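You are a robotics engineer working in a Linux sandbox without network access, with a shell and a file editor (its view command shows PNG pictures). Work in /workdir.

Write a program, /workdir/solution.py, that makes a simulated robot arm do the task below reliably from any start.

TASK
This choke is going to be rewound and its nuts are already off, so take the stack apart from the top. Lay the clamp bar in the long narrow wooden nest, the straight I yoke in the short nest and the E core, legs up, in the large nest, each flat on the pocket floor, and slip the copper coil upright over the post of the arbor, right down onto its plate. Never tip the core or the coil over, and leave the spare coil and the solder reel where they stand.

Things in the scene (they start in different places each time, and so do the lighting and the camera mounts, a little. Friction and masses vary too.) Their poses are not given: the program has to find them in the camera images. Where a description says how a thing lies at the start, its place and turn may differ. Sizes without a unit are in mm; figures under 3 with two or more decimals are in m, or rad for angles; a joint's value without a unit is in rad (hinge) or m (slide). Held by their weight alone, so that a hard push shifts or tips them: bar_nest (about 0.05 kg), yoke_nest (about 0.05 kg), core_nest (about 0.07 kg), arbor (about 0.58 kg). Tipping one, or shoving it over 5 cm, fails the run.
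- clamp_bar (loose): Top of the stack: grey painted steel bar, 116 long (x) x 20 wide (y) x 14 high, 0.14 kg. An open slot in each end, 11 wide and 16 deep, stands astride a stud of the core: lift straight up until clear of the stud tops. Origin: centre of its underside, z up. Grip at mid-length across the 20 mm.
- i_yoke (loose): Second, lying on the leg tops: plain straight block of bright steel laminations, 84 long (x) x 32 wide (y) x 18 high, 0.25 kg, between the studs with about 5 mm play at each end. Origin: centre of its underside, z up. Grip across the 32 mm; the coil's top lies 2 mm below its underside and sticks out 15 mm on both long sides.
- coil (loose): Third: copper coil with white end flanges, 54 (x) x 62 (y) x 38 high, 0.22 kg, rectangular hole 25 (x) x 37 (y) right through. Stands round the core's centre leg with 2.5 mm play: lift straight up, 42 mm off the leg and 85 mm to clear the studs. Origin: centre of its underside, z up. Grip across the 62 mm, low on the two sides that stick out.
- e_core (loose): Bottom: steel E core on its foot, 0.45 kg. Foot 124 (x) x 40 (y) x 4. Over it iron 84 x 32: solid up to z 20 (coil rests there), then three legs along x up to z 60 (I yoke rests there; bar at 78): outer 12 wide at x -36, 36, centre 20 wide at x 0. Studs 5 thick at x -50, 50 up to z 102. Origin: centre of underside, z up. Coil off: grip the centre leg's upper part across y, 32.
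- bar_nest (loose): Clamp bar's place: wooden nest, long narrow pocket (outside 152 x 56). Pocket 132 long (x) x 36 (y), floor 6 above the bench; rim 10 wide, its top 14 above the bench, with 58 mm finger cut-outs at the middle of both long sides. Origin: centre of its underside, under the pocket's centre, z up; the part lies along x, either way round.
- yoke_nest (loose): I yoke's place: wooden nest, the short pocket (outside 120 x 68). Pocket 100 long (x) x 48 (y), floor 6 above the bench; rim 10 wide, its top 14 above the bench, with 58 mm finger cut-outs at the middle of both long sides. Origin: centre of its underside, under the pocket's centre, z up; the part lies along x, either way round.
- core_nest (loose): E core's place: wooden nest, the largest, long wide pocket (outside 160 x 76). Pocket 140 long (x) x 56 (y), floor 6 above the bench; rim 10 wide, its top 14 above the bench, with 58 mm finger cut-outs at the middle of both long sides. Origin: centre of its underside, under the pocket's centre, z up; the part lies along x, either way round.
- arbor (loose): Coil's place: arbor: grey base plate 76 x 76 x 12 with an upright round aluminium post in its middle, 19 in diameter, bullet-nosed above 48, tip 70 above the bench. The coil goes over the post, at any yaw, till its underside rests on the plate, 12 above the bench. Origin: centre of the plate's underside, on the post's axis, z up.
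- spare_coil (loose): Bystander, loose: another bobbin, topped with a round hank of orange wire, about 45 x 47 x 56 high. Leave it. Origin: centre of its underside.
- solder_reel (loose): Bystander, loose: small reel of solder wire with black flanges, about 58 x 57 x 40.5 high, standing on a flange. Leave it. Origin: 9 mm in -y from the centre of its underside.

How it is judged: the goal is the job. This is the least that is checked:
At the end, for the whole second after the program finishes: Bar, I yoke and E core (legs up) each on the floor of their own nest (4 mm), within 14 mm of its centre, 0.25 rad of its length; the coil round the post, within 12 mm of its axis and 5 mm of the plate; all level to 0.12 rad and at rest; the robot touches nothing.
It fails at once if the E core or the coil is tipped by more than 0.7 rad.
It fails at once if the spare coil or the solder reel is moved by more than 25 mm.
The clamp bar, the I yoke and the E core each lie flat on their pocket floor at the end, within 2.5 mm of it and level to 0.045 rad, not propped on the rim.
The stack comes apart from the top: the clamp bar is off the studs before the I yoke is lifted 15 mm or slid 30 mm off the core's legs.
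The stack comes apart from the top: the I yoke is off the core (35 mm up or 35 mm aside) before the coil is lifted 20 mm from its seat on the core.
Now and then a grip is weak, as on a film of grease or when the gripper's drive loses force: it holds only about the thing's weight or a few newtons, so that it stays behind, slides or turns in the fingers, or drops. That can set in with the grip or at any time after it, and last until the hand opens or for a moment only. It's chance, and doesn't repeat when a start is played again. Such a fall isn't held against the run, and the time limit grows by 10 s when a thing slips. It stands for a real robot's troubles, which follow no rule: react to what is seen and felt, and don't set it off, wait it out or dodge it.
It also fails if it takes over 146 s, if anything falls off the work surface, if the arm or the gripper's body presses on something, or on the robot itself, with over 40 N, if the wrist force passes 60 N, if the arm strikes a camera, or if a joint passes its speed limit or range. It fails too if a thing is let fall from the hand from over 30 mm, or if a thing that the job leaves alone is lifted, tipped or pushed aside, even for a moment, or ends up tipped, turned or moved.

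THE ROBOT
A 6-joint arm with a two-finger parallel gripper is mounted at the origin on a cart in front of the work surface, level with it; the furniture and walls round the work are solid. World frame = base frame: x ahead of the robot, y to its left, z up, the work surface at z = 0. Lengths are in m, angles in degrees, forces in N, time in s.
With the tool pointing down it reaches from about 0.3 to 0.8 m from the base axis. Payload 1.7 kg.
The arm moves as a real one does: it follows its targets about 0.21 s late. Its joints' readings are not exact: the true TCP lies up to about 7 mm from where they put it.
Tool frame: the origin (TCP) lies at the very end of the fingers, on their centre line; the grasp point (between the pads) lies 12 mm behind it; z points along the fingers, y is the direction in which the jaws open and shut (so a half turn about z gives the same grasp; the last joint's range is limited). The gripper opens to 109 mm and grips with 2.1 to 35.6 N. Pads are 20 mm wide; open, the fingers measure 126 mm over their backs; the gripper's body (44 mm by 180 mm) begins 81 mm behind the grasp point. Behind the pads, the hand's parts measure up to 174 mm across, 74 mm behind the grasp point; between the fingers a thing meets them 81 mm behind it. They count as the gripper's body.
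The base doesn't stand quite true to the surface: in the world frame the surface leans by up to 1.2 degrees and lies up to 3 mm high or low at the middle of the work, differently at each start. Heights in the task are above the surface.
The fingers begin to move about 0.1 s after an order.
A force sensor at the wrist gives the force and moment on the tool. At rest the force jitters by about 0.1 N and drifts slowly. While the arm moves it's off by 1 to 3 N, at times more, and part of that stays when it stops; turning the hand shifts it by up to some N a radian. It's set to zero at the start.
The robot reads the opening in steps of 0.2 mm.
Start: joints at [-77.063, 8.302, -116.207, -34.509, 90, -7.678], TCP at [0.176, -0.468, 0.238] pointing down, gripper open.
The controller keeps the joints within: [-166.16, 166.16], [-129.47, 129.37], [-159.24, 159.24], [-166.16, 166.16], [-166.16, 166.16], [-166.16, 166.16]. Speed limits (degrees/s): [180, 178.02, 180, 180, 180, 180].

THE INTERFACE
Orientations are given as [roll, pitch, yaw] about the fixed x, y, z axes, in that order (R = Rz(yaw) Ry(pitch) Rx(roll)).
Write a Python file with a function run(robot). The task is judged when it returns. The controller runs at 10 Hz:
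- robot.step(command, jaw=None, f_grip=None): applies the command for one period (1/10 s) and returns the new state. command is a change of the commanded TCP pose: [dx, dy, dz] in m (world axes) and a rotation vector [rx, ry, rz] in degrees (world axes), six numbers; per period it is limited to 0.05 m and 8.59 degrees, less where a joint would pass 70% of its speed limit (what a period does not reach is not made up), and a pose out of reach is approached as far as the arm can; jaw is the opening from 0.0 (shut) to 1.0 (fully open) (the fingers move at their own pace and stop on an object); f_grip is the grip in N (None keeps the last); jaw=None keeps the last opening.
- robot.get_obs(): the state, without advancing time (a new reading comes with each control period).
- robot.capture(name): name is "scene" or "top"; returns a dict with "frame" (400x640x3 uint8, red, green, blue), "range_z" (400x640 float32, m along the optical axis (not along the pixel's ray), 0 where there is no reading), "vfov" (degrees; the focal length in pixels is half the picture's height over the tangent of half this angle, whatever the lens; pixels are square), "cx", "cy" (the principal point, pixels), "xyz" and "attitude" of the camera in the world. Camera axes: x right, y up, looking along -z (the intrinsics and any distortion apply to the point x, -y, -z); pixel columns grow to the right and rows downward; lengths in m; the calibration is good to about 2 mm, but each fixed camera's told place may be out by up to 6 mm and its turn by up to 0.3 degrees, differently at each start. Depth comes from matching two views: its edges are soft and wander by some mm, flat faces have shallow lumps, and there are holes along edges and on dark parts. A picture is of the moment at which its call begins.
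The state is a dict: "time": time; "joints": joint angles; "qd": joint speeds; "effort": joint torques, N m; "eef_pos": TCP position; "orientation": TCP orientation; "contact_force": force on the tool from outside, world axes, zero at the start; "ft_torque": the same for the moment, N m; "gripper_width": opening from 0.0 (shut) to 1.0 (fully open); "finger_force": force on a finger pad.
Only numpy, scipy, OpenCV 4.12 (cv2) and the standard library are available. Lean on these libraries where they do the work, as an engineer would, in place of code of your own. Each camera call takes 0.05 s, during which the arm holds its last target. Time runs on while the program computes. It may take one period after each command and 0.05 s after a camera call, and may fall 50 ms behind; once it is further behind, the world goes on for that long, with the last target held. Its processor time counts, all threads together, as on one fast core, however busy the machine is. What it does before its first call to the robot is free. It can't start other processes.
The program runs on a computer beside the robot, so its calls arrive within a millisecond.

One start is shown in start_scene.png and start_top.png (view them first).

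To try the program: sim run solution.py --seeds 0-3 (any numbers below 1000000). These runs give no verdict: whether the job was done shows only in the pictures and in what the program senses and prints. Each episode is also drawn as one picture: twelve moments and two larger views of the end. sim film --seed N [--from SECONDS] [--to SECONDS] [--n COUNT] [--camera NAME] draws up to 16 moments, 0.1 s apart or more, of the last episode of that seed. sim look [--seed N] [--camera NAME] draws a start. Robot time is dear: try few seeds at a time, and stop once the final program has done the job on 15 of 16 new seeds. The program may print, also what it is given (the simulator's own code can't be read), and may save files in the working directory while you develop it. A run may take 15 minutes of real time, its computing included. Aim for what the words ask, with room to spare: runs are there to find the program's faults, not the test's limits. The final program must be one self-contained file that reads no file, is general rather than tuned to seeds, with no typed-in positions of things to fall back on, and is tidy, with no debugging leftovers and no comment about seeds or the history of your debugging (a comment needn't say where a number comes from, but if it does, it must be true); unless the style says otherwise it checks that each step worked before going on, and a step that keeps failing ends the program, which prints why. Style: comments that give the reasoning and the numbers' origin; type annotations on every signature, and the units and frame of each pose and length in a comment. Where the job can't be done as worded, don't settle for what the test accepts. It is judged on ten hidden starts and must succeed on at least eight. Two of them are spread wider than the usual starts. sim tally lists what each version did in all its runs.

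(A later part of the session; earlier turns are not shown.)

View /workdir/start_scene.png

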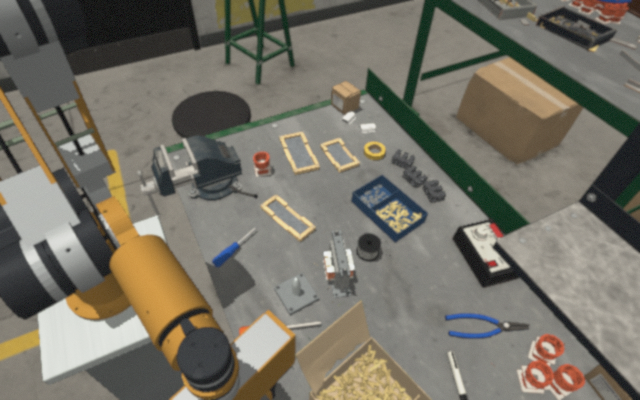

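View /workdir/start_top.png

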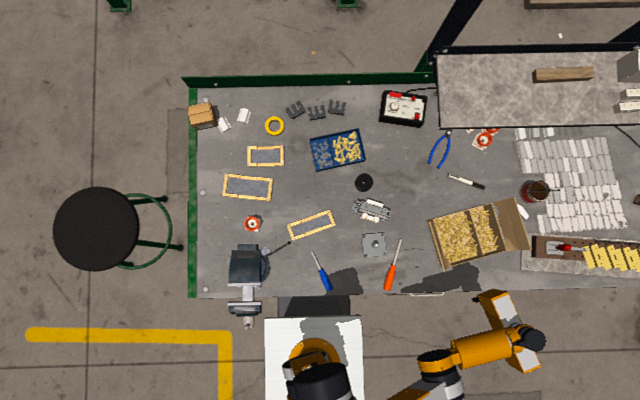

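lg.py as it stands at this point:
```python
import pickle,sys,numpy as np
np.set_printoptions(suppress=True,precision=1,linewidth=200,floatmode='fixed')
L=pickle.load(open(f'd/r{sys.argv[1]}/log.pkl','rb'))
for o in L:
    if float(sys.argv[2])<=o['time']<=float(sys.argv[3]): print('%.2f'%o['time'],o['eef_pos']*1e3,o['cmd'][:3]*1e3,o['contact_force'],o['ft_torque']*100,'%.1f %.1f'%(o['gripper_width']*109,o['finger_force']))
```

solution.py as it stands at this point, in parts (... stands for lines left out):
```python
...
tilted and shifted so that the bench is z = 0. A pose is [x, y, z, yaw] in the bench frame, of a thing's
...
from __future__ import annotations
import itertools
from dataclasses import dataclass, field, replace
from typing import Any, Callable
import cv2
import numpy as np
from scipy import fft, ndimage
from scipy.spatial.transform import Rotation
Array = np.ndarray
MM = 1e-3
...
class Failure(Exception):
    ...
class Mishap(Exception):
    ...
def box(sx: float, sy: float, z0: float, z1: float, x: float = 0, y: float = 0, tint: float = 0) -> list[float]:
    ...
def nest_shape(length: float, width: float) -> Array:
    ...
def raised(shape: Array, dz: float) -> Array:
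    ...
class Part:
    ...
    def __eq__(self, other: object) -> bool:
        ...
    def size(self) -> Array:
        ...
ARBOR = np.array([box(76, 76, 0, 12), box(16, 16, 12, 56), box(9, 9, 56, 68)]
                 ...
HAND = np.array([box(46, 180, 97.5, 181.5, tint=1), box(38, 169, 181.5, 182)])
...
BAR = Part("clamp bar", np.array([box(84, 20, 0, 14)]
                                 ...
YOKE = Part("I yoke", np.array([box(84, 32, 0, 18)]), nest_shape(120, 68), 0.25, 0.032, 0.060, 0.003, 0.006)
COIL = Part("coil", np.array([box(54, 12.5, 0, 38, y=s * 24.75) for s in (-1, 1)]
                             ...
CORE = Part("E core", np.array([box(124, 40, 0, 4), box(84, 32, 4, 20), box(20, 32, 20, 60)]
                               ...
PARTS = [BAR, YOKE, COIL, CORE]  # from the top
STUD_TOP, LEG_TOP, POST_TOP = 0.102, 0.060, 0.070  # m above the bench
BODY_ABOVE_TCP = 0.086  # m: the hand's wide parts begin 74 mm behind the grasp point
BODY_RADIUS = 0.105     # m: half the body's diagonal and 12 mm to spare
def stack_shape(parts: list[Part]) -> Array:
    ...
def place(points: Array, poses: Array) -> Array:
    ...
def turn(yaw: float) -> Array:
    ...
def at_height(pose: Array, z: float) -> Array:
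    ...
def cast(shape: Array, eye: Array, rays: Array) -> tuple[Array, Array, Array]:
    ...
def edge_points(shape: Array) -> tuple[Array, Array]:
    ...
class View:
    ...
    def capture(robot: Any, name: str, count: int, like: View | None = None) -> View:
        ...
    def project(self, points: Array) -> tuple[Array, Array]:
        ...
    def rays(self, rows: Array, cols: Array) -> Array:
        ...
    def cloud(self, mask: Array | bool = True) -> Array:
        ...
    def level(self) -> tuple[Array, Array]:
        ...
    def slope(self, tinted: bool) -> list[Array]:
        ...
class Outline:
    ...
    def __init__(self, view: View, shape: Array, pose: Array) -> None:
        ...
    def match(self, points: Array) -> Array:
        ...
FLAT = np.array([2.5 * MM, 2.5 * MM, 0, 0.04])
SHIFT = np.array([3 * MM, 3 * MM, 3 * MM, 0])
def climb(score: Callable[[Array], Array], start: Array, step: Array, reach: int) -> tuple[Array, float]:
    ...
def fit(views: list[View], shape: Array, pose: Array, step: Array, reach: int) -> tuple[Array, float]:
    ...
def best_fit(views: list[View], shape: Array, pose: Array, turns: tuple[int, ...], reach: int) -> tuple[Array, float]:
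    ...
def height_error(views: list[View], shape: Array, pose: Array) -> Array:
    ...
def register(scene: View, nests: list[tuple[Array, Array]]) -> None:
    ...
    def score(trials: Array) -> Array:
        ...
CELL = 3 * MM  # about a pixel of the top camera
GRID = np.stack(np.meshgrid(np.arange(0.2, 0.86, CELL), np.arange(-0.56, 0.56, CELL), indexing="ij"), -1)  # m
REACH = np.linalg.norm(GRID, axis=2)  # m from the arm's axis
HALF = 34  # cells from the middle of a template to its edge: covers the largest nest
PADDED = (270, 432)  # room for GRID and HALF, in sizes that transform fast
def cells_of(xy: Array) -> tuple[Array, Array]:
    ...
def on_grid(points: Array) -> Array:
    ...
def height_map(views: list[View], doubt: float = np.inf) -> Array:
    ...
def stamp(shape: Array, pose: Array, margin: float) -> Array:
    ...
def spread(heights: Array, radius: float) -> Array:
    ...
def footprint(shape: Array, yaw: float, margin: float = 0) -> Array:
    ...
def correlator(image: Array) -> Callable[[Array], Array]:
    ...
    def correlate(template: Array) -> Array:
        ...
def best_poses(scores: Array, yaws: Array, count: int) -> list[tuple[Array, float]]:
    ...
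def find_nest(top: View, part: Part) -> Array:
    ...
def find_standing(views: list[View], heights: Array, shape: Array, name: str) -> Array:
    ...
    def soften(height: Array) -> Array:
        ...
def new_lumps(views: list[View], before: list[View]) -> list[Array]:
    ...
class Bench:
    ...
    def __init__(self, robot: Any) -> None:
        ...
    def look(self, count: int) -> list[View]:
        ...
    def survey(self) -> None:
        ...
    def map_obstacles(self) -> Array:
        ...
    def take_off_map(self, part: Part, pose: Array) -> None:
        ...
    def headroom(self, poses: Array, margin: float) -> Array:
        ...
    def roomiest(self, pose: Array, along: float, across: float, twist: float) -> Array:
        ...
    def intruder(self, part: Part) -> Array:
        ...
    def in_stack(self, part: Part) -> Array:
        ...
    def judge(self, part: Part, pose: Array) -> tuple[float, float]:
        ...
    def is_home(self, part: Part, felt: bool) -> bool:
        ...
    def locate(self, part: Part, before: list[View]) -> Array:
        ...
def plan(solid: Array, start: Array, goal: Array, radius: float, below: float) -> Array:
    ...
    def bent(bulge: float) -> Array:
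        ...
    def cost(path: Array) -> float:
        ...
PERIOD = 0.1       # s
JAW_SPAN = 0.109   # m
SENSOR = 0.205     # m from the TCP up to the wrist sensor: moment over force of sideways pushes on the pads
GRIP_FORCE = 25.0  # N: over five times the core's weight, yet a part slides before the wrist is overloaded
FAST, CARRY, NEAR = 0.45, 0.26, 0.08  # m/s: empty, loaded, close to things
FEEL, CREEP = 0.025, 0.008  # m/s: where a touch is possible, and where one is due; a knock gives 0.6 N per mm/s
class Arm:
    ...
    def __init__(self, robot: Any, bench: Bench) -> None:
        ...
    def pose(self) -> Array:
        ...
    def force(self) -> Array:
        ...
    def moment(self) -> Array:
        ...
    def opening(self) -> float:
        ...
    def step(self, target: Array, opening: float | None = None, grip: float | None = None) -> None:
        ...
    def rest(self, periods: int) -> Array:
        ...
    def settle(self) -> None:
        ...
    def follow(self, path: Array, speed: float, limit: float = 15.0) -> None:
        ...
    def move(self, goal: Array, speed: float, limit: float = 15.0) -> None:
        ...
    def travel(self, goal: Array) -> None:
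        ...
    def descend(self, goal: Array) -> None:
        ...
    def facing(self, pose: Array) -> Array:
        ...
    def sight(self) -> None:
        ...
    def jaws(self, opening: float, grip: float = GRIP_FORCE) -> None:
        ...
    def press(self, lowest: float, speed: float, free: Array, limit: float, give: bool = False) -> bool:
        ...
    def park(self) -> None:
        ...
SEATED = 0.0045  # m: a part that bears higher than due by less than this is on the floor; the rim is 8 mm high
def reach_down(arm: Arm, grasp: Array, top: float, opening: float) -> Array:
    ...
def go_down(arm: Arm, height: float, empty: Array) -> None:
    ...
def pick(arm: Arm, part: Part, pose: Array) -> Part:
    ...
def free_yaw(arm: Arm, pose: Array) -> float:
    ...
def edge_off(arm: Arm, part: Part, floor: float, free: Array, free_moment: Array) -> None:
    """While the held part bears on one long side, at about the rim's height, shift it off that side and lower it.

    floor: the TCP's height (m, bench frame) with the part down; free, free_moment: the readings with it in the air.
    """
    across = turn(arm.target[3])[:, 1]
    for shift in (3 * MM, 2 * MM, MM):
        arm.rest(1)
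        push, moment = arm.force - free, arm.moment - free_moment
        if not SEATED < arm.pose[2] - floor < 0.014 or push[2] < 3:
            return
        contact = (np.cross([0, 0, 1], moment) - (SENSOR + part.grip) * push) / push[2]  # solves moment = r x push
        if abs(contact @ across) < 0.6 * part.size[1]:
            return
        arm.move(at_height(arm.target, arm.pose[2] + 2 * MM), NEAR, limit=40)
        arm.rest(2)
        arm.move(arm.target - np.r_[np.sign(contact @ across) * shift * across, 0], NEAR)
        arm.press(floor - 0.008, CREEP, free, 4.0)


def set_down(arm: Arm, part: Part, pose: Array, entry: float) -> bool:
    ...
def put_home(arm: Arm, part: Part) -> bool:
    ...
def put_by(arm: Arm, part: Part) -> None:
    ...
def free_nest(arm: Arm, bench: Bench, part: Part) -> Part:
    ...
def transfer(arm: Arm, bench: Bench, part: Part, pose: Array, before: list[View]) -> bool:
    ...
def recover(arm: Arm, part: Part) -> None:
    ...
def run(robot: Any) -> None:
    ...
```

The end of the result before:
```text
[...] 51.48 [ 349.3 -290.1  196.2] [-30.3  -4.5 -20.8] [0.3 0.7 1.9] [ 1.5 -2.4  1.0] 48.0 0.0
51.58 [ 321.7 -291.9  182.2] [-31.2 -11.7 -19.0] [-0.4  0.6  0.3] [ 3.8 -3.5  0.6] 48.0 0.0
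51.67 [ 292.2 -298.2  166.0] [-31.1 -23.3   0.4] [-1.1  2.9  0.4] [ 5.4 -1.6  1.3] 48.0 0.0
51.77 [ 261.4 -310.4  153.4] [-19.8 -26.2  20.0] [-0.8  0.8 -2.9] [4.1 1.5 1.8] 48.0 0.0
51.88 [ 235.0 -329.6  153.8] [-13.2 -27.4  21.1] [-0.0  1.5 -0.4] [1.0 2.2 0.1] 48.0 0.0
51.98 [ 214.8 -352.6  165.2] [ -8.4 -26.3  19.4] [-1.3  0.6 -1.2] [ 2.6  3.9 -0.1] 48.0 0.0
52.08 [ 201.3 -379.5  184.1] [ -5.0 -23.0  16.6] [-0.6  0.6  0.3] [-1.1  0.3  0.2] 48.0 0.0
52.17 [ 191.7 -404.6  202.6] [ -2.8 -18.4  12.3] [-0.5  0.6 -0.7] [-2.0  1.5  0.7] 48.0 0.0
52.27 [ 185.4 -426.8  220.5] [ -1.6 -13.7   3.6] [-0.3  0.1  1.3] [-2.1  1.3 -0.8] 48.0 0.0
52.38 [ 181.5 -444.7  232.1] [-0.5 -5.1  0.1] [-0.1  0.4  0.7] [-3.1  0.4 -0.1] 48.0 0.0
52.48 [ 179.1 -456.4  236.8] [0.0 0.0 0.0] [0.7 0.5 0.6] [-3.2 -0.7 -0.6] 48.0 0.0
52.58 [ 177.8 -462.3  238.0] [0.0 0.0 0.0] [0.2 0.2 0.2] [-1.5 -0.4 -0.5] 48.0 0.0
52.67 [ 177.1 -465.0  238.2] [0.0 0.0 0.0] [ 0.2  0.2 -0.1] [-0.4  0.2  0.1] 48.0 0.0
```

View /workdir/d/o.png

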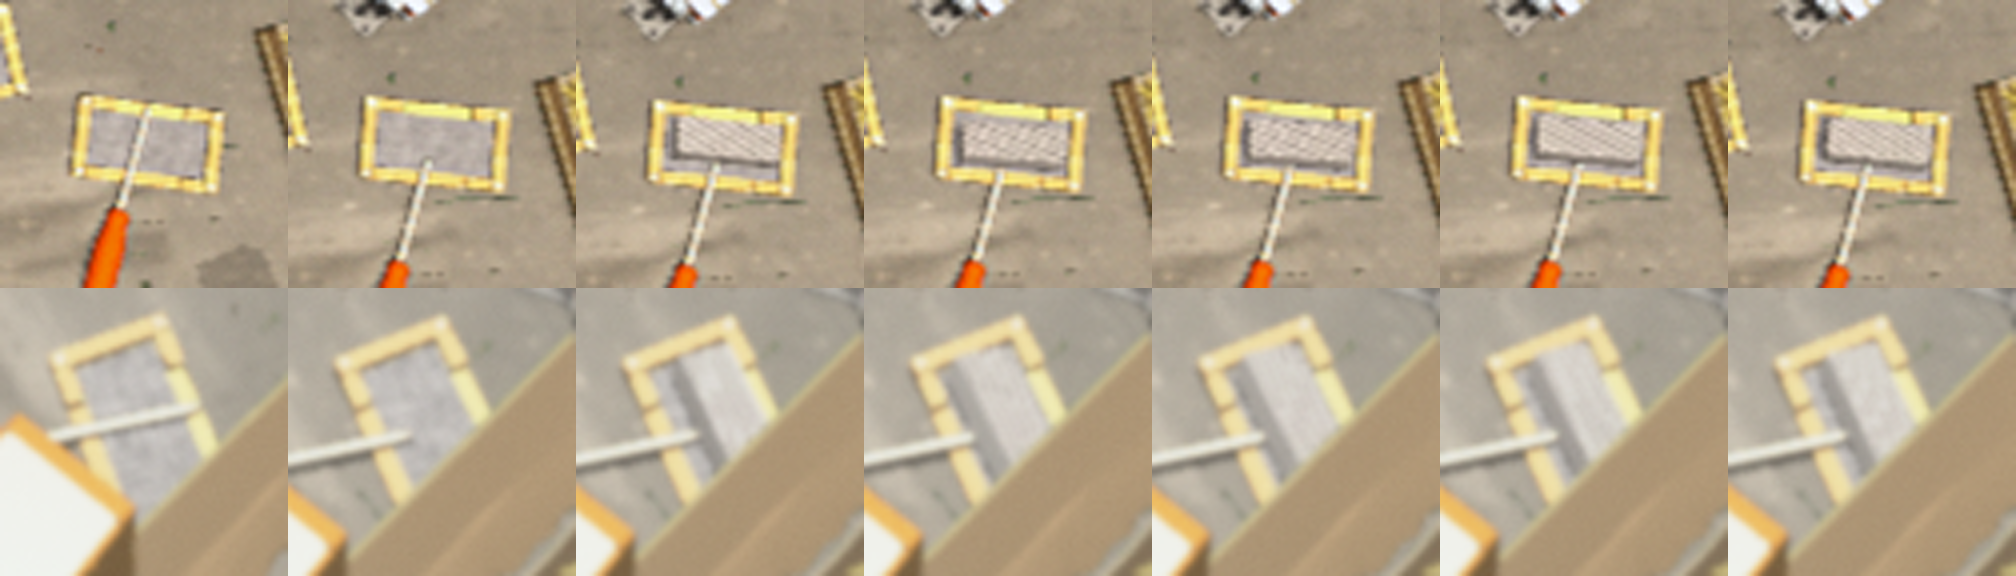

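```bash
cd /workdir && cat > e4.py <<'E'
exec(open('ed.py').read())
rep('''        arm.move(at_height(arm.target, arm.pose[2] + 2 * MM), NEAR, limit=40)
        arm.rest(2)
        arm.move(arm.target - np.r_[np.sign(contact @ across) * shift * across, 0], NEAR)
''','''        arm.move(at_height(arm.target, arm.pose[2] + 3 * MM), NEAR, limit=40)
        arm.rest(4)  # the arm is slow to follow so small a move
        arm.move(arm.target - np.r_[np.sign(contact @ across) * shift * across, 0], NEAR)
        arm.rest(4)
''')
save()
E
python3 e4.py; cat solution.py wrap.txt > dev.py && sim run dev.py --seeds 8 2>&1 | tail -60;  python3 lg.py 73576 47.3 55
```

```text
seed 8: ran (98.43 s, 2.03 s of it while the program computed)
  peaks (forces smoothed over 0.04 s; joint_speed as a share of its limit): {'wrist_N': 21.24, 'joint_speed': 0.49}
  printed:
    8.0 s: bad grip on the clamp bar (0.7 N lifted, 7 N on the pads); gripping anew
    23.1 s: the clamp bar is in its place
    23.1 s: something lies in the nest of the I yoke; sliding the nest clear
    55.5 s: the I yoke is in its place
    79.5 s: the coil is in its place
    96.7 s: the E core is in its place
    All four parts are in their places.
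    tag 73576
seed 8 drawn, picture: /workdir/pics/film_68_8.png
1 run
47.32 [ 413.7 -301.2   40.0] [-0.0 -0.0 -2.5] [-0.4  0.9 -2.1] [ 2.9 -3.4  1.5] 31.5 25.0
47.42 [ 413.5 -301.4   37.5] [-0.0 -0.0 -2.0] [-0.6  1.0 -2.3] [ 0.8 -1.2  1.8] 31.5 25.0
47.52 [ 413.3 -301.3   35.1] [0.0 0.0 0.0] [-0.7  1.0 -2.3] [ 1.8 -1.8  2.2] 31.5 25.0
47.62 [ 413.2 -301.2   33.6] [0.0 0.0 0.0] [-0.5  1.1 -2.4] [ 1.8 -0.6  1.9] 31.5 25.0
47.72 [ 413.3 -301.2   33.2] [0.0 0.0 0.0] [-0.6  1.0 -2.2] [ 0.5 -0.7  1.5] 31.5 25.0
47.82 [ 413.4 -301.3   33.2] [-0.0 -0.0 -0.8] [-0.6  0.9 -2.3] [ 0.6 -2.1  2.2] 31.5 25.0
47.92 [ 413.4 -301.3   32.9] [-0.0 -0.0 -0.8] [-0.5  1.1 -2.0] [ 1.4 -1.5  2.1] 31.5 25.0
48.02 [ 413.4 -301.3   32.2] [-0.0 -0.0 -0.8] [-0.4  0.8 -1.9] [ 1.6 -2.1  1.4] 31.5 25.0
48.12 [ 413.5 -301.5   31.7] [-0.0 -0.0 -0.8] [-1.8  1.6  3.0] [19.6 28.8  0.7] 31.5 25.0
48.22 [ 413.7 -301.6   31.4] [0.0 0.0 2.3] [-2.2  2.2  6.9] [32.3 50.4 -0.2] 31.5 25.0
48.32 [ 413.7 -301.6   31.4] [-0.0 -0.0 -0.8] [-2.2  1.9  6.1] [30.7 43.8  0.8] 31.5 25.0
48.42 [ 413.7 -301.6   31.4] [-0.0 -0.0 -0.8] [-2.0  2.1  6.2] [29.9 43.9  1.1] 31.5 25.0
48.52 [ 413.7 -301.6   31.4] [-0.0 -0.0 -0.8] [-2.0  2.2  6.3] [30.4 44.1 -0.4] 31.5 25.0
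48.62 [ 413.8 -301.7   31.3] [-0.0 -0.0 -0.8] [-1.8  2.1  7.0] [36.4 44.5  0.6] 31.5 25.0
48.72 [ 414.0 -301.9   31.0] [-0.0 -0.0 -0.8] [-3.2  3.3 11.5] [60.8 77.7 -0.8] 31.5 25.0
48.82 [ 414.2 -302.1   30.7] [-0.0 -0.0 -0.8] [-3.3  3.9 14.8] [77.5 91.2 -1.3] 31.5 25.0
48.92 [ 414.4 -302.3   30.4] [0.0 0.0 3.8] [-2.4  3.3 15.6] [69.1 63.2 -2.2] 31.5 25.0
49.02 [ 414.5 -302.3   30.4] [0.0 0.0 0.0] [-0.8  2.9 13.3] [53.6 28.8 -0.8] 31.5 25.0
49.12 [ 414.5 -302.2   30.5] [0.0 0.0 1.4] [-1.0  3.2 11.1] [58.9 28.5 -2.0] 31.5 25.0
49.22 [ 414.4 -302.2   30.9] [0.0 0.0 1.4] [1.0 1.8 5.5] [ 30.6 -20.7  -0.8] 31.5 25.0
49.32 [ 414.0 -301.9   31.4] [0.0 0.0 0.0] [0.2 0.2 2.7] [-11.7 -11.2   2.9] 31.5 25.0
49.42 [ 413.4 -301.4   31.9] [0.0 0.0 0.0] [ 0.1  1.0 -0.4] [-4.7 -6.2  3.3] 31.5 25.0
49.52 [ 413.2 -301.1   32.3] [0.0 0.0 0.0] [-0.5  1.1 -2.6] [ 0.1 -0.4  2.8] 31.5 25.0
49.62 [ 413.2 -301.1   32.8] [0.0 0.0 0.0] [-0.4  1.0 -2.5] [ 1.0 -0.8  0.9] 31.5 25.0
49.72 [ 413.3 -301.2   33.2] [ 1.5 -0.2 -0.0] [-0.3  1.2 -2.3] [ 0.0 -1.5  2.3] 31.5 25.0
49.82 [ 413.0 -301.0   33.0] [ 1.5 -0.2 -0.0] [-0.4  1.1 -2.3] [ 1.2 -2.4  1.0] 31.5 25.0
49.92 [ 413.4 -301.3   33.0] [0.0 0.0 0.0] [-0.5  1.0 -2.5] [ 1.5 -1.8  2.5] 31.5 25.0
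50.02 [ 414.7 -302.4   33.8] [0.0 0.0 0.0] [-0.3  0.9 -2.3] [-0.2 -1.2  1.7] 31.5 25.0
50.12 [ 415.5 -302.4   34.1] [0.0 0.0 0.0] [-0.5  0.9 -2.5] [ 0.6 -0.5  1.4] 31.5 25.0
50.22 [ 416.1 -302.1   34.2] [0.0 0.0 0.0] [-0.7  0.6 -2.2] [-0.7 -1.4  1.7] 31.5 25.0
50.32 [ 416.4 -302.0   34.3] [-0.0 -0.0 -0.8] [-0.6  0.9 -2.4] [ 0.9 -0.5  3.1] 31.5 25.0
50.42 [ 416.6 -302.0   34.4] [-0.0 -0.0 -0.8] [-0.7  0.9 -2.3] [ 0.8 -0.2  1.9] 31.5 25.0
50.52 [ 416.7 -301.9   34.3] [-0.0 -0.0 -0.8] [-0.5  0.8 -2.0] [ 1.3 -1.6  1.8] 31.5 25.0
50.62 [ 416.3 -301.5   33.0] [-0.0 -0.0 -0.8] [-0.5  0.7 -2.4] [-0.0 -1.7  1.5] 31.5 25.0
50.72 [ 416.0 -301.1   31.3] [-0.0 -0.0 -0.8] [-0.2  1.2 -2.1] [  0.7 -11.0   1.6] 31.5 25.0
50.82 [ 416.2 -301.3   30.4] [-0.0 -0.0 -0.8] [ 0.2  1.0 -2.0] [ -0.3 -15.4   1.7] 31.5 25.0
50.92 [ 416.3 -301.4   29.6] [-0.0 -0.0 -0.8] [-0.2  0.7 -2.4] [  0.2 -10.8   1.4] 31.5 25.0
51.02 [ 416.4 -301.5   28.9] [-0.0 -0.0 -0.8] [-0.5  0.9 -2.5] [ 0.3 -4.3  1.6] 31.5 25.0
51.12 [ 416.5 -301.5   28.1] [-0.0 -0.0 -0.8] [-0.6  0.8 -2.2] [-0.3 -4.5  1.4] 31.5 25.0
51.22 [ 416.5 -301.6   27.4] [-0.0 -0.0 -0.8] [-0.4  0.7 -2.6] [ 0.4 -3.3  1.3] 31.5 25.0
51.32 [ 416.5 -301.6   26.6] [-0.0 -0.0 -0.8] [-0.4  0.8 -2.1] [ 1.4 -2.4  1.8] 31.5 25.0
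51.42 [ 416.5 -301.6   25.8] [-0.0 -0.0 -0.8] [-0.5  1.1 -2.1] [ 0.3 -1.9  1.0] 31.5 25.0
51.52 [ 416.5 -301.6   25.0] [-0.0 -0.0 -0.8] [-0.5  1.0 -2.4] [ 0.8 -2.3  1.6] 31.5 25.0
51.62 [ 416.5 -301.6   24.2] [-0.0 -0.0 -0.8] [-0.6  1.0 -2.6] [-0.1 -1.5  1.8] 31.5 25.0
51.72 [ 416.5 -301.6   23.4] [-0.0 -0.0 -0.8] [-0.3  1.0 -2.3] [ 0.9 -2.2  1.8] 31.5 25.0
51.82 [ 416.6 -301.7   22.8] [-0.0 -0.0 -0.8] [-1.7  1.5  1.5] [19.1 17.2  2.5] 31.5 25.0
51.92 [ 417.2 -302.2   22.7] [-0.0 -0.0 -0.8] [-2.0  2.7  6.1] [40.1 35.5  1.4] 31.5 25.0
52.02 [ 417.6 -302.6   22.7] [0.0 0.0 2.9] [-3.0  3.7 10.2] [58.2 60.3  0.4] 31.5 25.0
52.12 [ 417.6 -302.6   22.7] [0.0 0.0 0.0] [-3.1  3.5  9.5] [56.0 57.3  0.4] 31.5 25.0
52.22 [ 417.6 -302.6   22.7] [0.0 0.0 0.0] [-2.9  3.4  9.3] [56.5 56.2  0.2] 31.5 25.0
52.32 [ 417.5 -302.6   22.6] [0.0 0.0 0.0] [-0.6  0.8 -0.2] [1.3 1.2 2.0] 41.3 0.0
52.42 [ 417.1 -302.1   22.1] [0.0 0.0 0.0] [-0.6  1.3 -0.4] [ 1.9 -0.4  2.1] 47.2 0.0
52.52 [ 417.0 -302.0   22.3] [0.0 0.0 0.0] [-0.3  1.2  0.2] [ 0.6 -0.1  1.6] 47.8 0.0
52.62 [ 417.1 -302.1   23.0] [0.0 0.0 0.0] [-0.9  0.9  0.1] [-0.1 -1.7  2.3] 48.0 0.0
52.72 [ 417.1 -302.1   23.4] [0.0 0.0 5.0] [-0.4  0.9  0.1] [ 1.1 -1.1  1.3] 48.0 0.0
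52.82 [ 416.9 -302.0   25.1] [ 0.1  0.0 13.7] [-0.6  1.3 -0.0] [ 1.2 -0.9  1.3] 48.0 0.0
52.92 [ 416.9 -302.0   31.8] [ 0.2  0.0 20.1] [-0.3  0.8 -0.9] [ 1.7 -0.9  1.2] 48.0 0.0
53.02 [ 417.1 -302.2   45.1] [ 0.2  0.0 24.4] [ 0.0  1.4 -0.0] [ 0.2 -0.9  1.2] 48.0 0.0
53.12 [ 416.2 -301.3   63.2] [ 0.3  0.0 26.6] [-1.1  0.9 -0.2] [1.2 0.2 2.0] 48.0 0.0
53.22 [ 415.9 -301.0   85.8] [ 0.3  0.0 26.6] [-1.0  0.4 -1.2] [ 0.4 -0.1  1.9] 48.0 0.0
53.32 [ 416.7 -301.7  111.6] [ 0.2  0.0 24.4] [-1.0  1.3 -0.7] [-0.1  0.0  1.8] 48.0 0.0
53.42 [ 417.4 -301.9  137.3] [ 0.2  0.0 20.1] [-0.2  0.5  0.4] [ 0.3 -0.6  1.2] 48.0 0.0
53.52 [ 417.8 -302.0  161.0] [ 0.1  0.0 13.7] [-1.3  1.1  0.4] [-0.3  0.2  1.8] 48.0 0.0
53.62 [ 417.9 -301.9  180.4] [0.0 0.0 5.0] [-1.2  1.8  0.2] [-0.1 -0.3  1.7] 48.0 0.0
53.72 [ 417.9 -301.7  193.5] [0.0 0.0 0.0] [-0.5  1.0  0.5] [ 0.9 -0.1  1.9] 48.0 0.0
53.82 [ 417.6 -301.3  199.6] [-5.2  2.2  0.0] [-0.4  0.5  0.2] [ 0.2 -1.5  2.0] 48.0 0.0
53.92 [ 416.6 -300.4  201.9] [-14.7   6.0   0.1] [-0.1 -0.3  0.3] [-2.7 -3.5  1.9] 48.0 0.0
54.02 [ 410.1 -296.6  202.6] [-23.0   8.3   0.1] [ 0.3  0.5 -0.0] [-1.3 -6.3  1.9] 48.0 0.0
54.12 [ 394.0 -289.6  200.9] [-27.8   8.0 -10.6] [ 0.4  0.9 -0.7] [ 1.5 -4.5  0.0] 48.0 0.0
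54.22 [ 373.3 -283.6  198.5] [-30.0   5.5 -20.9] [1.1 1.2 0.9] [ 1.0 -3.4  0.4] 48.0 0.0
54.32 [ 347.8 -278.2  187.9] [-33.6   1.1 -22.8] [-0.2  1.1  1.3] [ 2.6 -3.5  0.8] 48.0 0.0
54.42 [ 317.9 -274.7  169.5] [-39.9  -9.4  -3.7] [ 0.4  2.2 -0.4] [ 4.2 -4.7  1.1] 48.0 0.0
54.52 [ 282.6 -275.7  153.3] [-33.5 -25.6   0.4] [-0.2  2.0 -2.3] [ 6.6 -0.3  0.4] 48.0 0.0
54.62 [ 248.4 -287.7  147.4] [-19.5 -33.6  11.9] [ 0.2  1.4 -1.6] [6.2 3.5 1.3] 48.0 0.0
54.72 [ 220.6 -310.2  150.2] [ -9.4 -32.1  23.2] [-0.4  1.8 -0.4] [ 1.4  4.6 -0.0] 48.0 0.0
54.82 [ 201.0 -337.2  160.1] [ -4.5 -30.0  21.2] [-0.7  2.4 -0.6] [2.7 5.3 0.3] 48.0 0.0
54.92 [ 189.7 -368.1  178.6] [ -1.6 -25.8  18.2] [-0.6  0.9  0.0] [-1.6  2.4  0.9] 48.0 0.0
```

```bash
cd /workdir && awk 'length>120' solution.py; python3 -m pyflakes solution.py 2>&1 | head; sim run solution.py --seeds 3001-3004 2>&1 | tail -60
```

```text
seed 3001: ran (89.15 s, 3.95 s of it while the program computed)
  peaks (forces smoothed over 0.04 s; joint_speed as a share of its limit): {'wrist_N': 8.2, 'joint_speed': 0.5}
  printed:
    21.2 s: the clamp bar is in its place
    28.3 s: bad grip on the I yoke (1.1 N lifted, 12 N on the pads); gripping anew
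    41.8 s: the I yoke is in its place
    65.4 s: the coil is in its place
    87.6 s: the E core is in its place
    All four parts are in their places.
seed 3002: ran (92.67 s, 3.67 s of it while the program computed)
  peaks (forces smoothed over 0.04 s; joint_speed as a share of its limit): {'wrist_N': 9.26, 'joint_speed': 0.46}
  printed:
    8.3 s: bad grip on the clamp bar (0.3 N lifted, 5 N on the pads); gripping anew
    21.1 s: the clamp bar is in its place
    42.0 s: the I yoke is in its place
    50.0 s: bad grip on the coil (0.7 N lifted, 4 N on the pads); gripping anew
    70.4 s: the coil is in its place
    91.1 s: the E core is in its place
    All four parts are in their places.
seed 3003: ran (84.78 s, 4.38 s of it while the program computed)
  peaks (forces smoothed over 0.04 s; joint_speed as a share of its limit): {'wrist_N': 11.7, 'joint_speed': 0.43}
  printed:
    21.4 s: the clamp bar is in its place
    38.8 s: the I yoke is in its place
    63.2 s: the coil is in its place
    83.0 s: the E core is in its place
    All four parts are in their places.
seed 3004: ran (86.52 s, 4.02 s of it while the program computed)
  peaks (forces smoothed over 0.04 s; joint_speed as a share of its limit): {'wrist_N': 9.25, 'joint_speed': 0.46}
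  printed:
    22.9 s: the clamp bar is in its place
    44.5 s: the I yoke is in its place
    67.2 s: the coil is in its place
    84.9 s: the E core is in its place
    All four parts are in their places.
seed 3001 drawn, picture: /workdir/pics/film_72_3001.png
seed 3002 drawn, picture: /workdir/pics/film_72_3002.png
seed 3003 drawn, picture: /workdir/pics/film_72_3003.png
seed 3004 drawn, picture: /workdir/pics/film_72_3004.png
4 run
```

```bash
cd /workdir && sim run solution.py --seeds 3005-3008 2>&1 | tail -60
```

```text
seed 3005: ran (84.68 s, 2.58 s of it while the program computed)
  peaks (forces smoothed over 0.04 s; joint_speed as a share of its limit): {'wrist_N': 8.56, 'joint_speed': 0.42}
  printed:
    21.9 s: the clamp bar is in its place
    40.0 s: the I yoke is in its place
    64.3 s: the coil is in its place
    83.1 s: the E core is in its place
    All four parts are in their places.
seed 3006: ran (82.43 s, 2.73 s of it while the program computed)
  peaks (forces smoothed over 0.04 s; joint_speed as a share of its limit): {'wrist_N': 11.82, 'joint_speed': 0.47}
  printed:
    20.8 s: the clamp bar is in its place
    38.8 s: the I yoke is in its place
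    60.3 s: the coil is in its place
    80.8 s: the E core is in its place
    All four parts are in their places.
seed 3007: ran (82.93 s, 2.73 s of it while the program computed)
  peaks (forces smoothed over 0.04 s; joint_speed as a share of its limit): {'wrist_N': 9.36, 'joint_speed': 0.49}
  printed:
    21.7 s: the clamp bar is in its place
    42.2 s: the I yoke is in its place
    62.8 s: the coil is in its place
    81.3 s: the E core is in its place
    All four parts are in their places.
seed 3008: ran (90.06 s, 2.26 s of it while the program computed)
  peaks (forces smoothed over 0.04 s; joint_speed as a share of its limit): {'wrist_N': 12.41, 'joint_speed': 0.44}
  printed:
    20.5 s: the clamp bar is in its place
    42.2 s: the I yoke is in its place
    66.5 s: the coil is in its place
    74.7 s: bad grip on the E core (1.0 N lifted, 10 N on the pads); gripping anew
    88.5 s: the E core is in its place
    All four parts are in their places.
seed 3005 drawn, picture: /workdir/pics/film_76_3005.png
seed 3006 drawn, picture: /workdir/pics/film_76_3006.png
seed 3007 drawn, picture: /workdir/pics/film_76_3007.png
seed 3008 drawn, picture: /workdir/pics/film_76_3008.png
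4 run
```

```bash
cd /workdir && sim run solution.py --seeds 3009-3012 2>&1 | tail -60
```

```text
seed 3009: ran (82.13 s, 3.02 s of it while the program computed)
  peaks (forces smoothed over 0.04 s; joint_speed as a share of its limit): {'wrist_N': 8.98, 'joint_speed': 0.5}
  printed:
    20.9 s: the clamp bar is in its place
    41.5 s: the I yoke is in its place
    62.0 s: the coil is in its place
    80.4 s: the E core is in its place
    All four parts are in their places.
seed 3010: ran (83.58 s, 2.68 s of it while the program computed)
  peaks (forces smoothed over 0.04 s; joint_speed as a share of its limit): {'wrist_N': 8.91, 'joint_speed': 0.4}
  printed:
    20.2 s: the clamp bar is in its place
    40.2 s: the I yoke is in its place
    60.9 s: the coil is in its place
    81.9 s: the E core is in its place
    All four parts are in their places.
seed 3011: ran (85.2 s, 3.5 s of it while the program computed)
  peaks (forces smoothed over 0.04 s; joint_speed as a share of its limit): {'wrist_N': 10.47, 'joint_speed': 0.61}
  printed:
    21.1 s: the clamp bar is in its place
    40.4 s: the I yoke is in its place
    63.9 s: the coil is in its place
    83.6 s: the E core is in its place
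    All four parts are in their places.
seed 3012: ran (85.58 s, 2.77 s of it while the program computed)
  peaks (forces smoothed over 0.04 s; joint_speed as a share of its limit): {'wrist_N': 10.56, 'joint_speed': 0.42}
  printed:
    20.5 s: the clamp bar is in its place
    38.3 s: the I yoke is in its place
    62.8 s: the coil is in its place
    83.8 s: the E core is in its place
    All four parts are in their places.
seed 3009 drawn, picture: /workdir/pics/film_80_3009.png
seed 3010 drawn, picture: /workdir/pics/film_80_3010.png
seed 3011 drawn, picture: /workdir/pics/film_80_3011.png
seed 3012 drawn, picture: /workdir/pics/film_80_3012.png
4 run
```

```bash
cd /workdir && sim run solution.py --seeds 3013-3016 2>&1 | tail -60; sim tally | tail -8; python3 - <<'E'
import cv2,glob,numpy as np
ims=[]
for s in range(3001,3017):
    im=cv2.imread(glob.glob(f'pics/film_*_{s}.png')[-1]); t=cv2.resize(im[790:990,160:490],None,fx=2.2,fy=2.2,interpolation=cv2.INTER_CUBIC)
    cv2.putText(t,str(s),(5,25),0,.8,(255,255,255),2); ims.append(t)
for k in (0,1): cv2.imwrite(f'd/end{k}.png',np.vstack([np.hstack(ims[8*k+i:8*k+i+2]) for i in (0,2,4,6)]))
E
```

```text
seed 3013: ran (95.73 s, 3.63 s of it while the program computed)
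  peaks (forces smoothed over 0.04 s; joint_speed as a share of its limit): {'wrist_N': 9.36, 'joint_speed': 0.48}
  printed:
    19.7 s: the clamp bar is in its place
    38.8 s: the I yoke is in its place
    62.8 s: the coil is in its place
    71.7 s: the E core slipped out of the fingers
    93.9 s: the E core is in its place
    All four parts are in their places.
seed 3014: ran (83.92 s, 3.82 s of it while the program computed)
  peaks (forces smoothed over 0.04 s; joint_speed as a share of its limit): {'wrist_N': 13.01, 'joint_speed': 0.38}
  printed:
    20.9 s: the clamp bar is in its place
    41.3 s: the I yoke is in its place
    61.1 s: the coil is in its place
    82.3 s: the E core is in its place
    All four parts are in their places.
seed 3015: ran (84.53 s, 3.52 s of it while the program computed)
  peaks (forces smoothed over 0.04 s; joint_speed as a share of its limit): {'wrist_N': 8.11, 'joint_speed': 0.43}
  printed:
    23.1 s: the clamp bar is in its place
    40.6 s: the I yoke is in its place
    62.1 s: the coil is in its place
    82.8 s: the E core is in its place
    All four parts are in their places.
seed 3016: ran (86.4 s, 3.0 s of it while the program computed)
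  peaks (forces smoothed over 0.04 s; joint_speed as a share of its limit): {'wrist_N': 10.8, 'joint_speed': 0.47}
  printed:
    19.5 s: the clamp bar is in its place
    38.6 s: the I yoke is in its place
    62.3 s: the coil is in its place
    84.8 s: the E core is in its place
    All four parts are in their places.
seed 3013 drawn, picture: /workdir/pics/film_84_3013.png
seed 3014 drawn, picture: /workdir/pics/film_84_3014.png
seed 3015 drawn, picture: /workdir/pics/film_84_3015.png
seed 3016 drawn, picture: /workdir/pics/film_84_3016.png
4 run
version 15, dev2.py: 1 runs, on seeds 49; peak wrist force 8 N, highest fall 0 mm, largest shift of a thing to be left alone 0 mm
version 16, solution.py: 4 runs, on seeds 1001-1004; peak wrist force 23 N, highest fall 0 mm, largest shift of a thing to be left alone 0 mm
version 17, dev.py: 1 runs, on seeds 1001; peak wrist force 21 N, highest fall 0 mm, largest shift of a thing to be left alone 0 mm
version 18, dev.py: 4 runs, on seeds 8,34,1001,1003; peak wrist force 20 N, highest fall 0 mm, largest shift of a thing to be left alone 0 mm
version 19, dev.py: 4 runs, on seeds 3,8,2001-2002; peak wrist force 21 N, highest fall 1 mm, largest shift of a thing to be left alone 0 mm
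version 20, dev.py: 3 runs, on seeds 8,1001,2002; peak wrist force 18 N, highest fall 1 mm, largest shift of a thing to be left alone 0 mm
version 21, dev.py: 1 runs, on seeds 8; peak wrist force 21 N, highest fall 0 mm, largest shift of a thing to be left alone 0 mm
version 22, solution.py as it stands: 16 runs, on seeds 3001-3016; peak wrist force 13 N, highest fall 0 mm, largest shift of a thing to be left alone 0 mm
```

View /workdir/d/end0.png

View /workdir/d/end1.png

```bash
cd /workdir && grep -n -i -E "seed|debug|DEV|open\(|pickle" solution.py; sim tally | head -12; python3 - <<'E'
import ast
t=ast.parse(open('solution.py').read())
for n in ast.walk(t):
    if isinstance(n,ast.FunctionDef) and (n.returns is None or any(a.annotation is None and a.arg!='self' for a in n.args.args)): print('unannotated',n.name)
E
```

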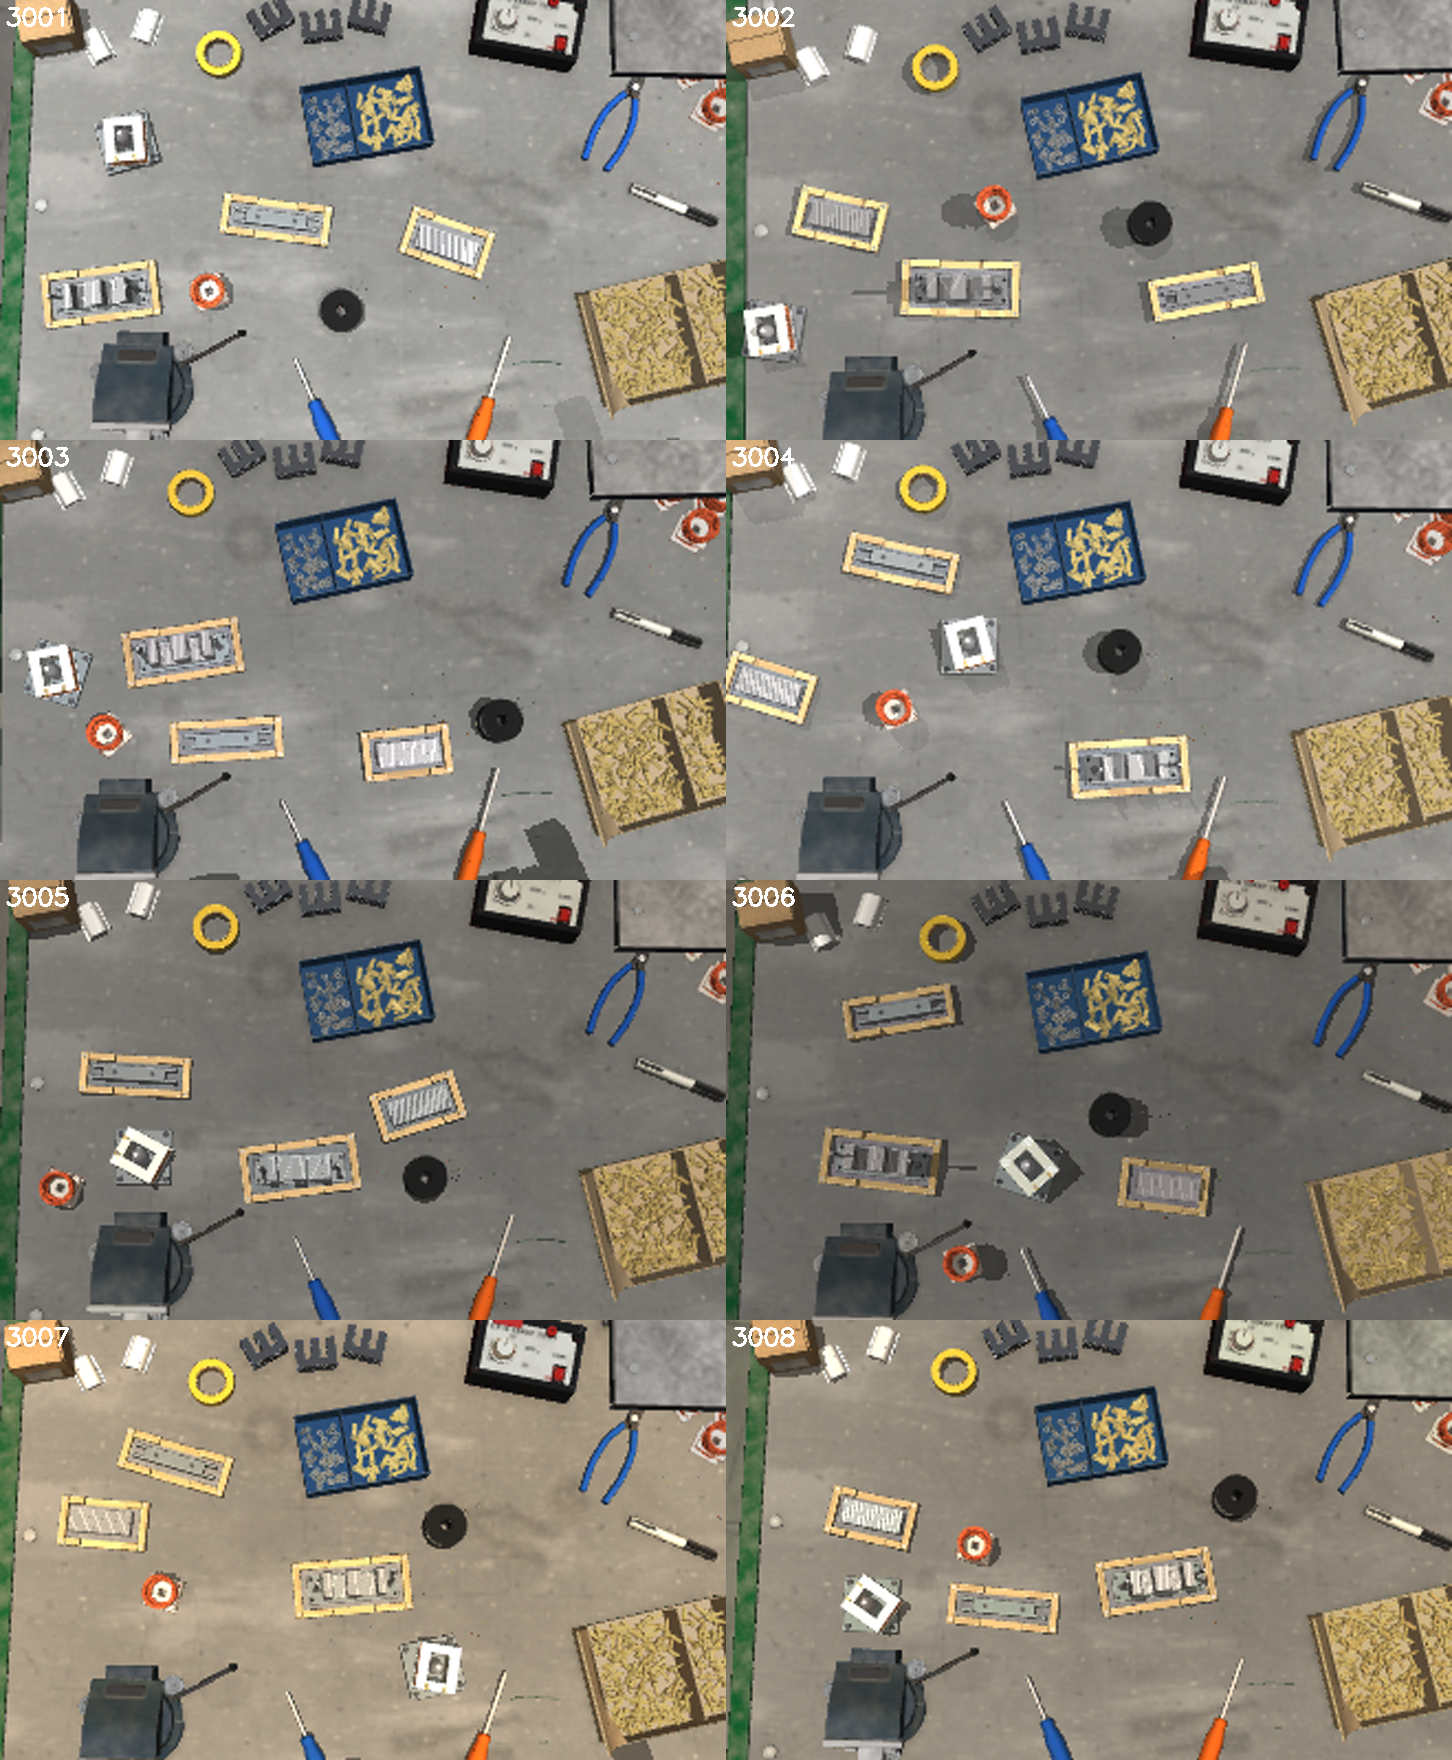

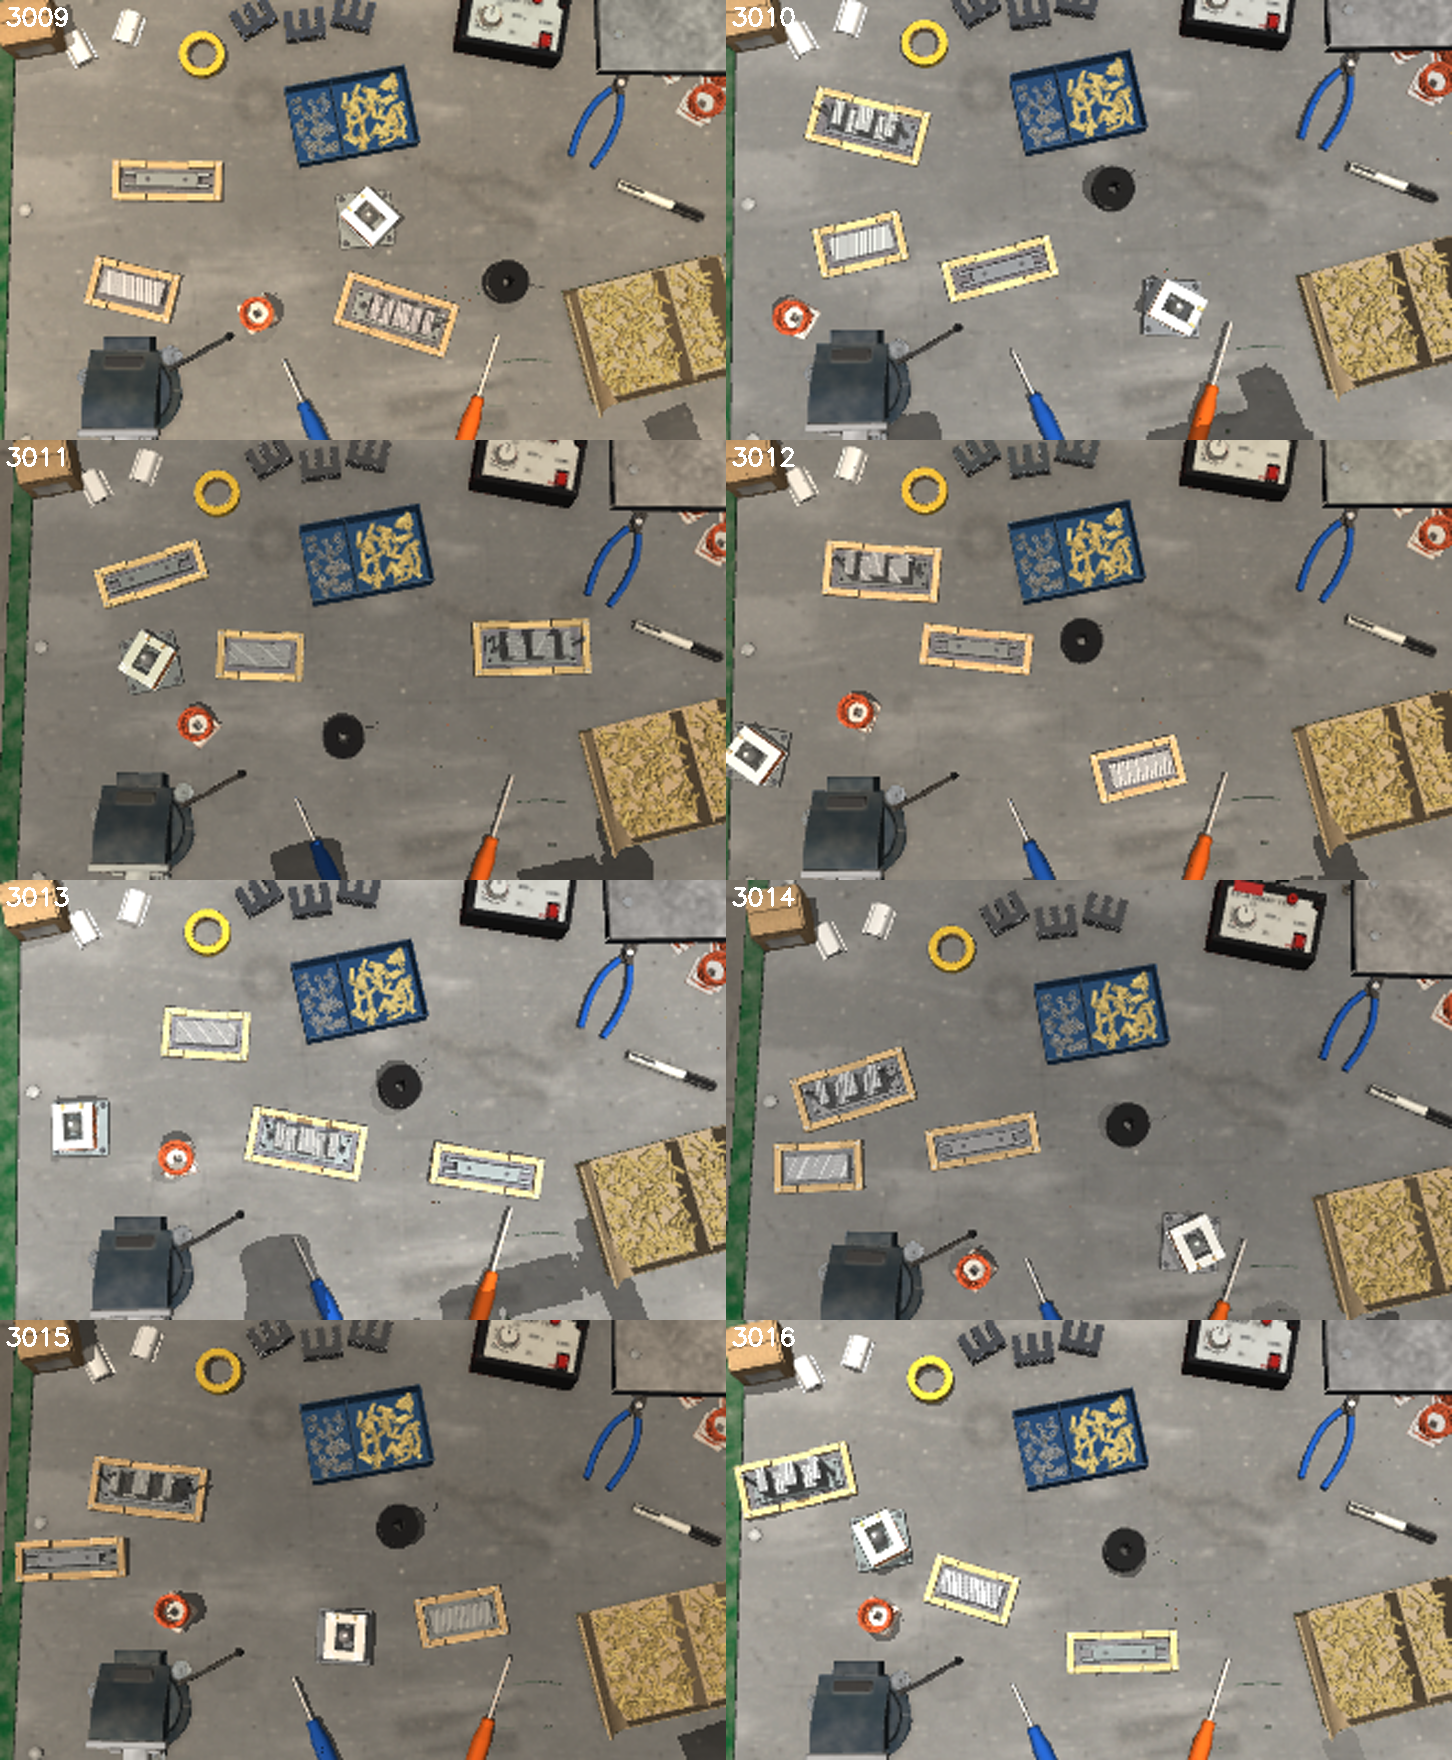

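```text
versions 1-10: 41 runs
version 11, dev.py: 4 runs, on seeds 13,17,23,25; peak wrist force 26 N, highest fall 114 mm, largest shift of a thing to be left alone 0 mm
version 12, dev2.py: 1 runs, on seeds 49; peak wrist force 2 N, highest fall 0 mm, largest shift of a thing to be left alone 0 mm
version 13, dev.py: 1 runs, on seeds 44; peak wrist force 15 N, highest fall 0 mm, largest shift of a thing to be left alone 0 mm
version 14, dev.py: 3 runs, on seeds 25,32,57; peak wrist force 28 N, highest fall 82 mm, largest shift of a thing to be left alone 0 mm
version 15, dev2.py: 1 runs, on seeds 49; peak wrist force 8 N, highest fall 0 mm, largest shift of a thing to be left alone 0 mm
version 16, solution.py: 4 runs, on seeds 1001-1004; peak wrist force 23 N, highest fall 0 mm, largest shift of a thing to be left alone 0 mm
version 17, dev.py: 1 runs, on seeds 1001; peak wrist force 21 N, highest fall 0 mm, largest shift of a thing to be left alone 0 mm
version 18, dev.py: 4 runs, on seeds 8,34,1001,1003; peak wrist force 20 N, highest fall 0 mm, largest shift of a thing to be left alone 0 mm
version 19, dev.py: 4 runs, on seeds 3,8,2001-2002; peak wrist force 21 N, highest fall 1 mm, largest shift of a thing to be left alone 0 mm
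version 20, dev.py: 3 runs, on seeds 8,1001,2002; peak wrist force 18 N, highest fall 1 mm, largest shift of a thing to be left alone 0 mm
version 21, dev.py: 1 runs, on seeds 8; peak wrist force 21 N, highest fall 0 mm, largest shift of a thing to be left alone 0 mm
```

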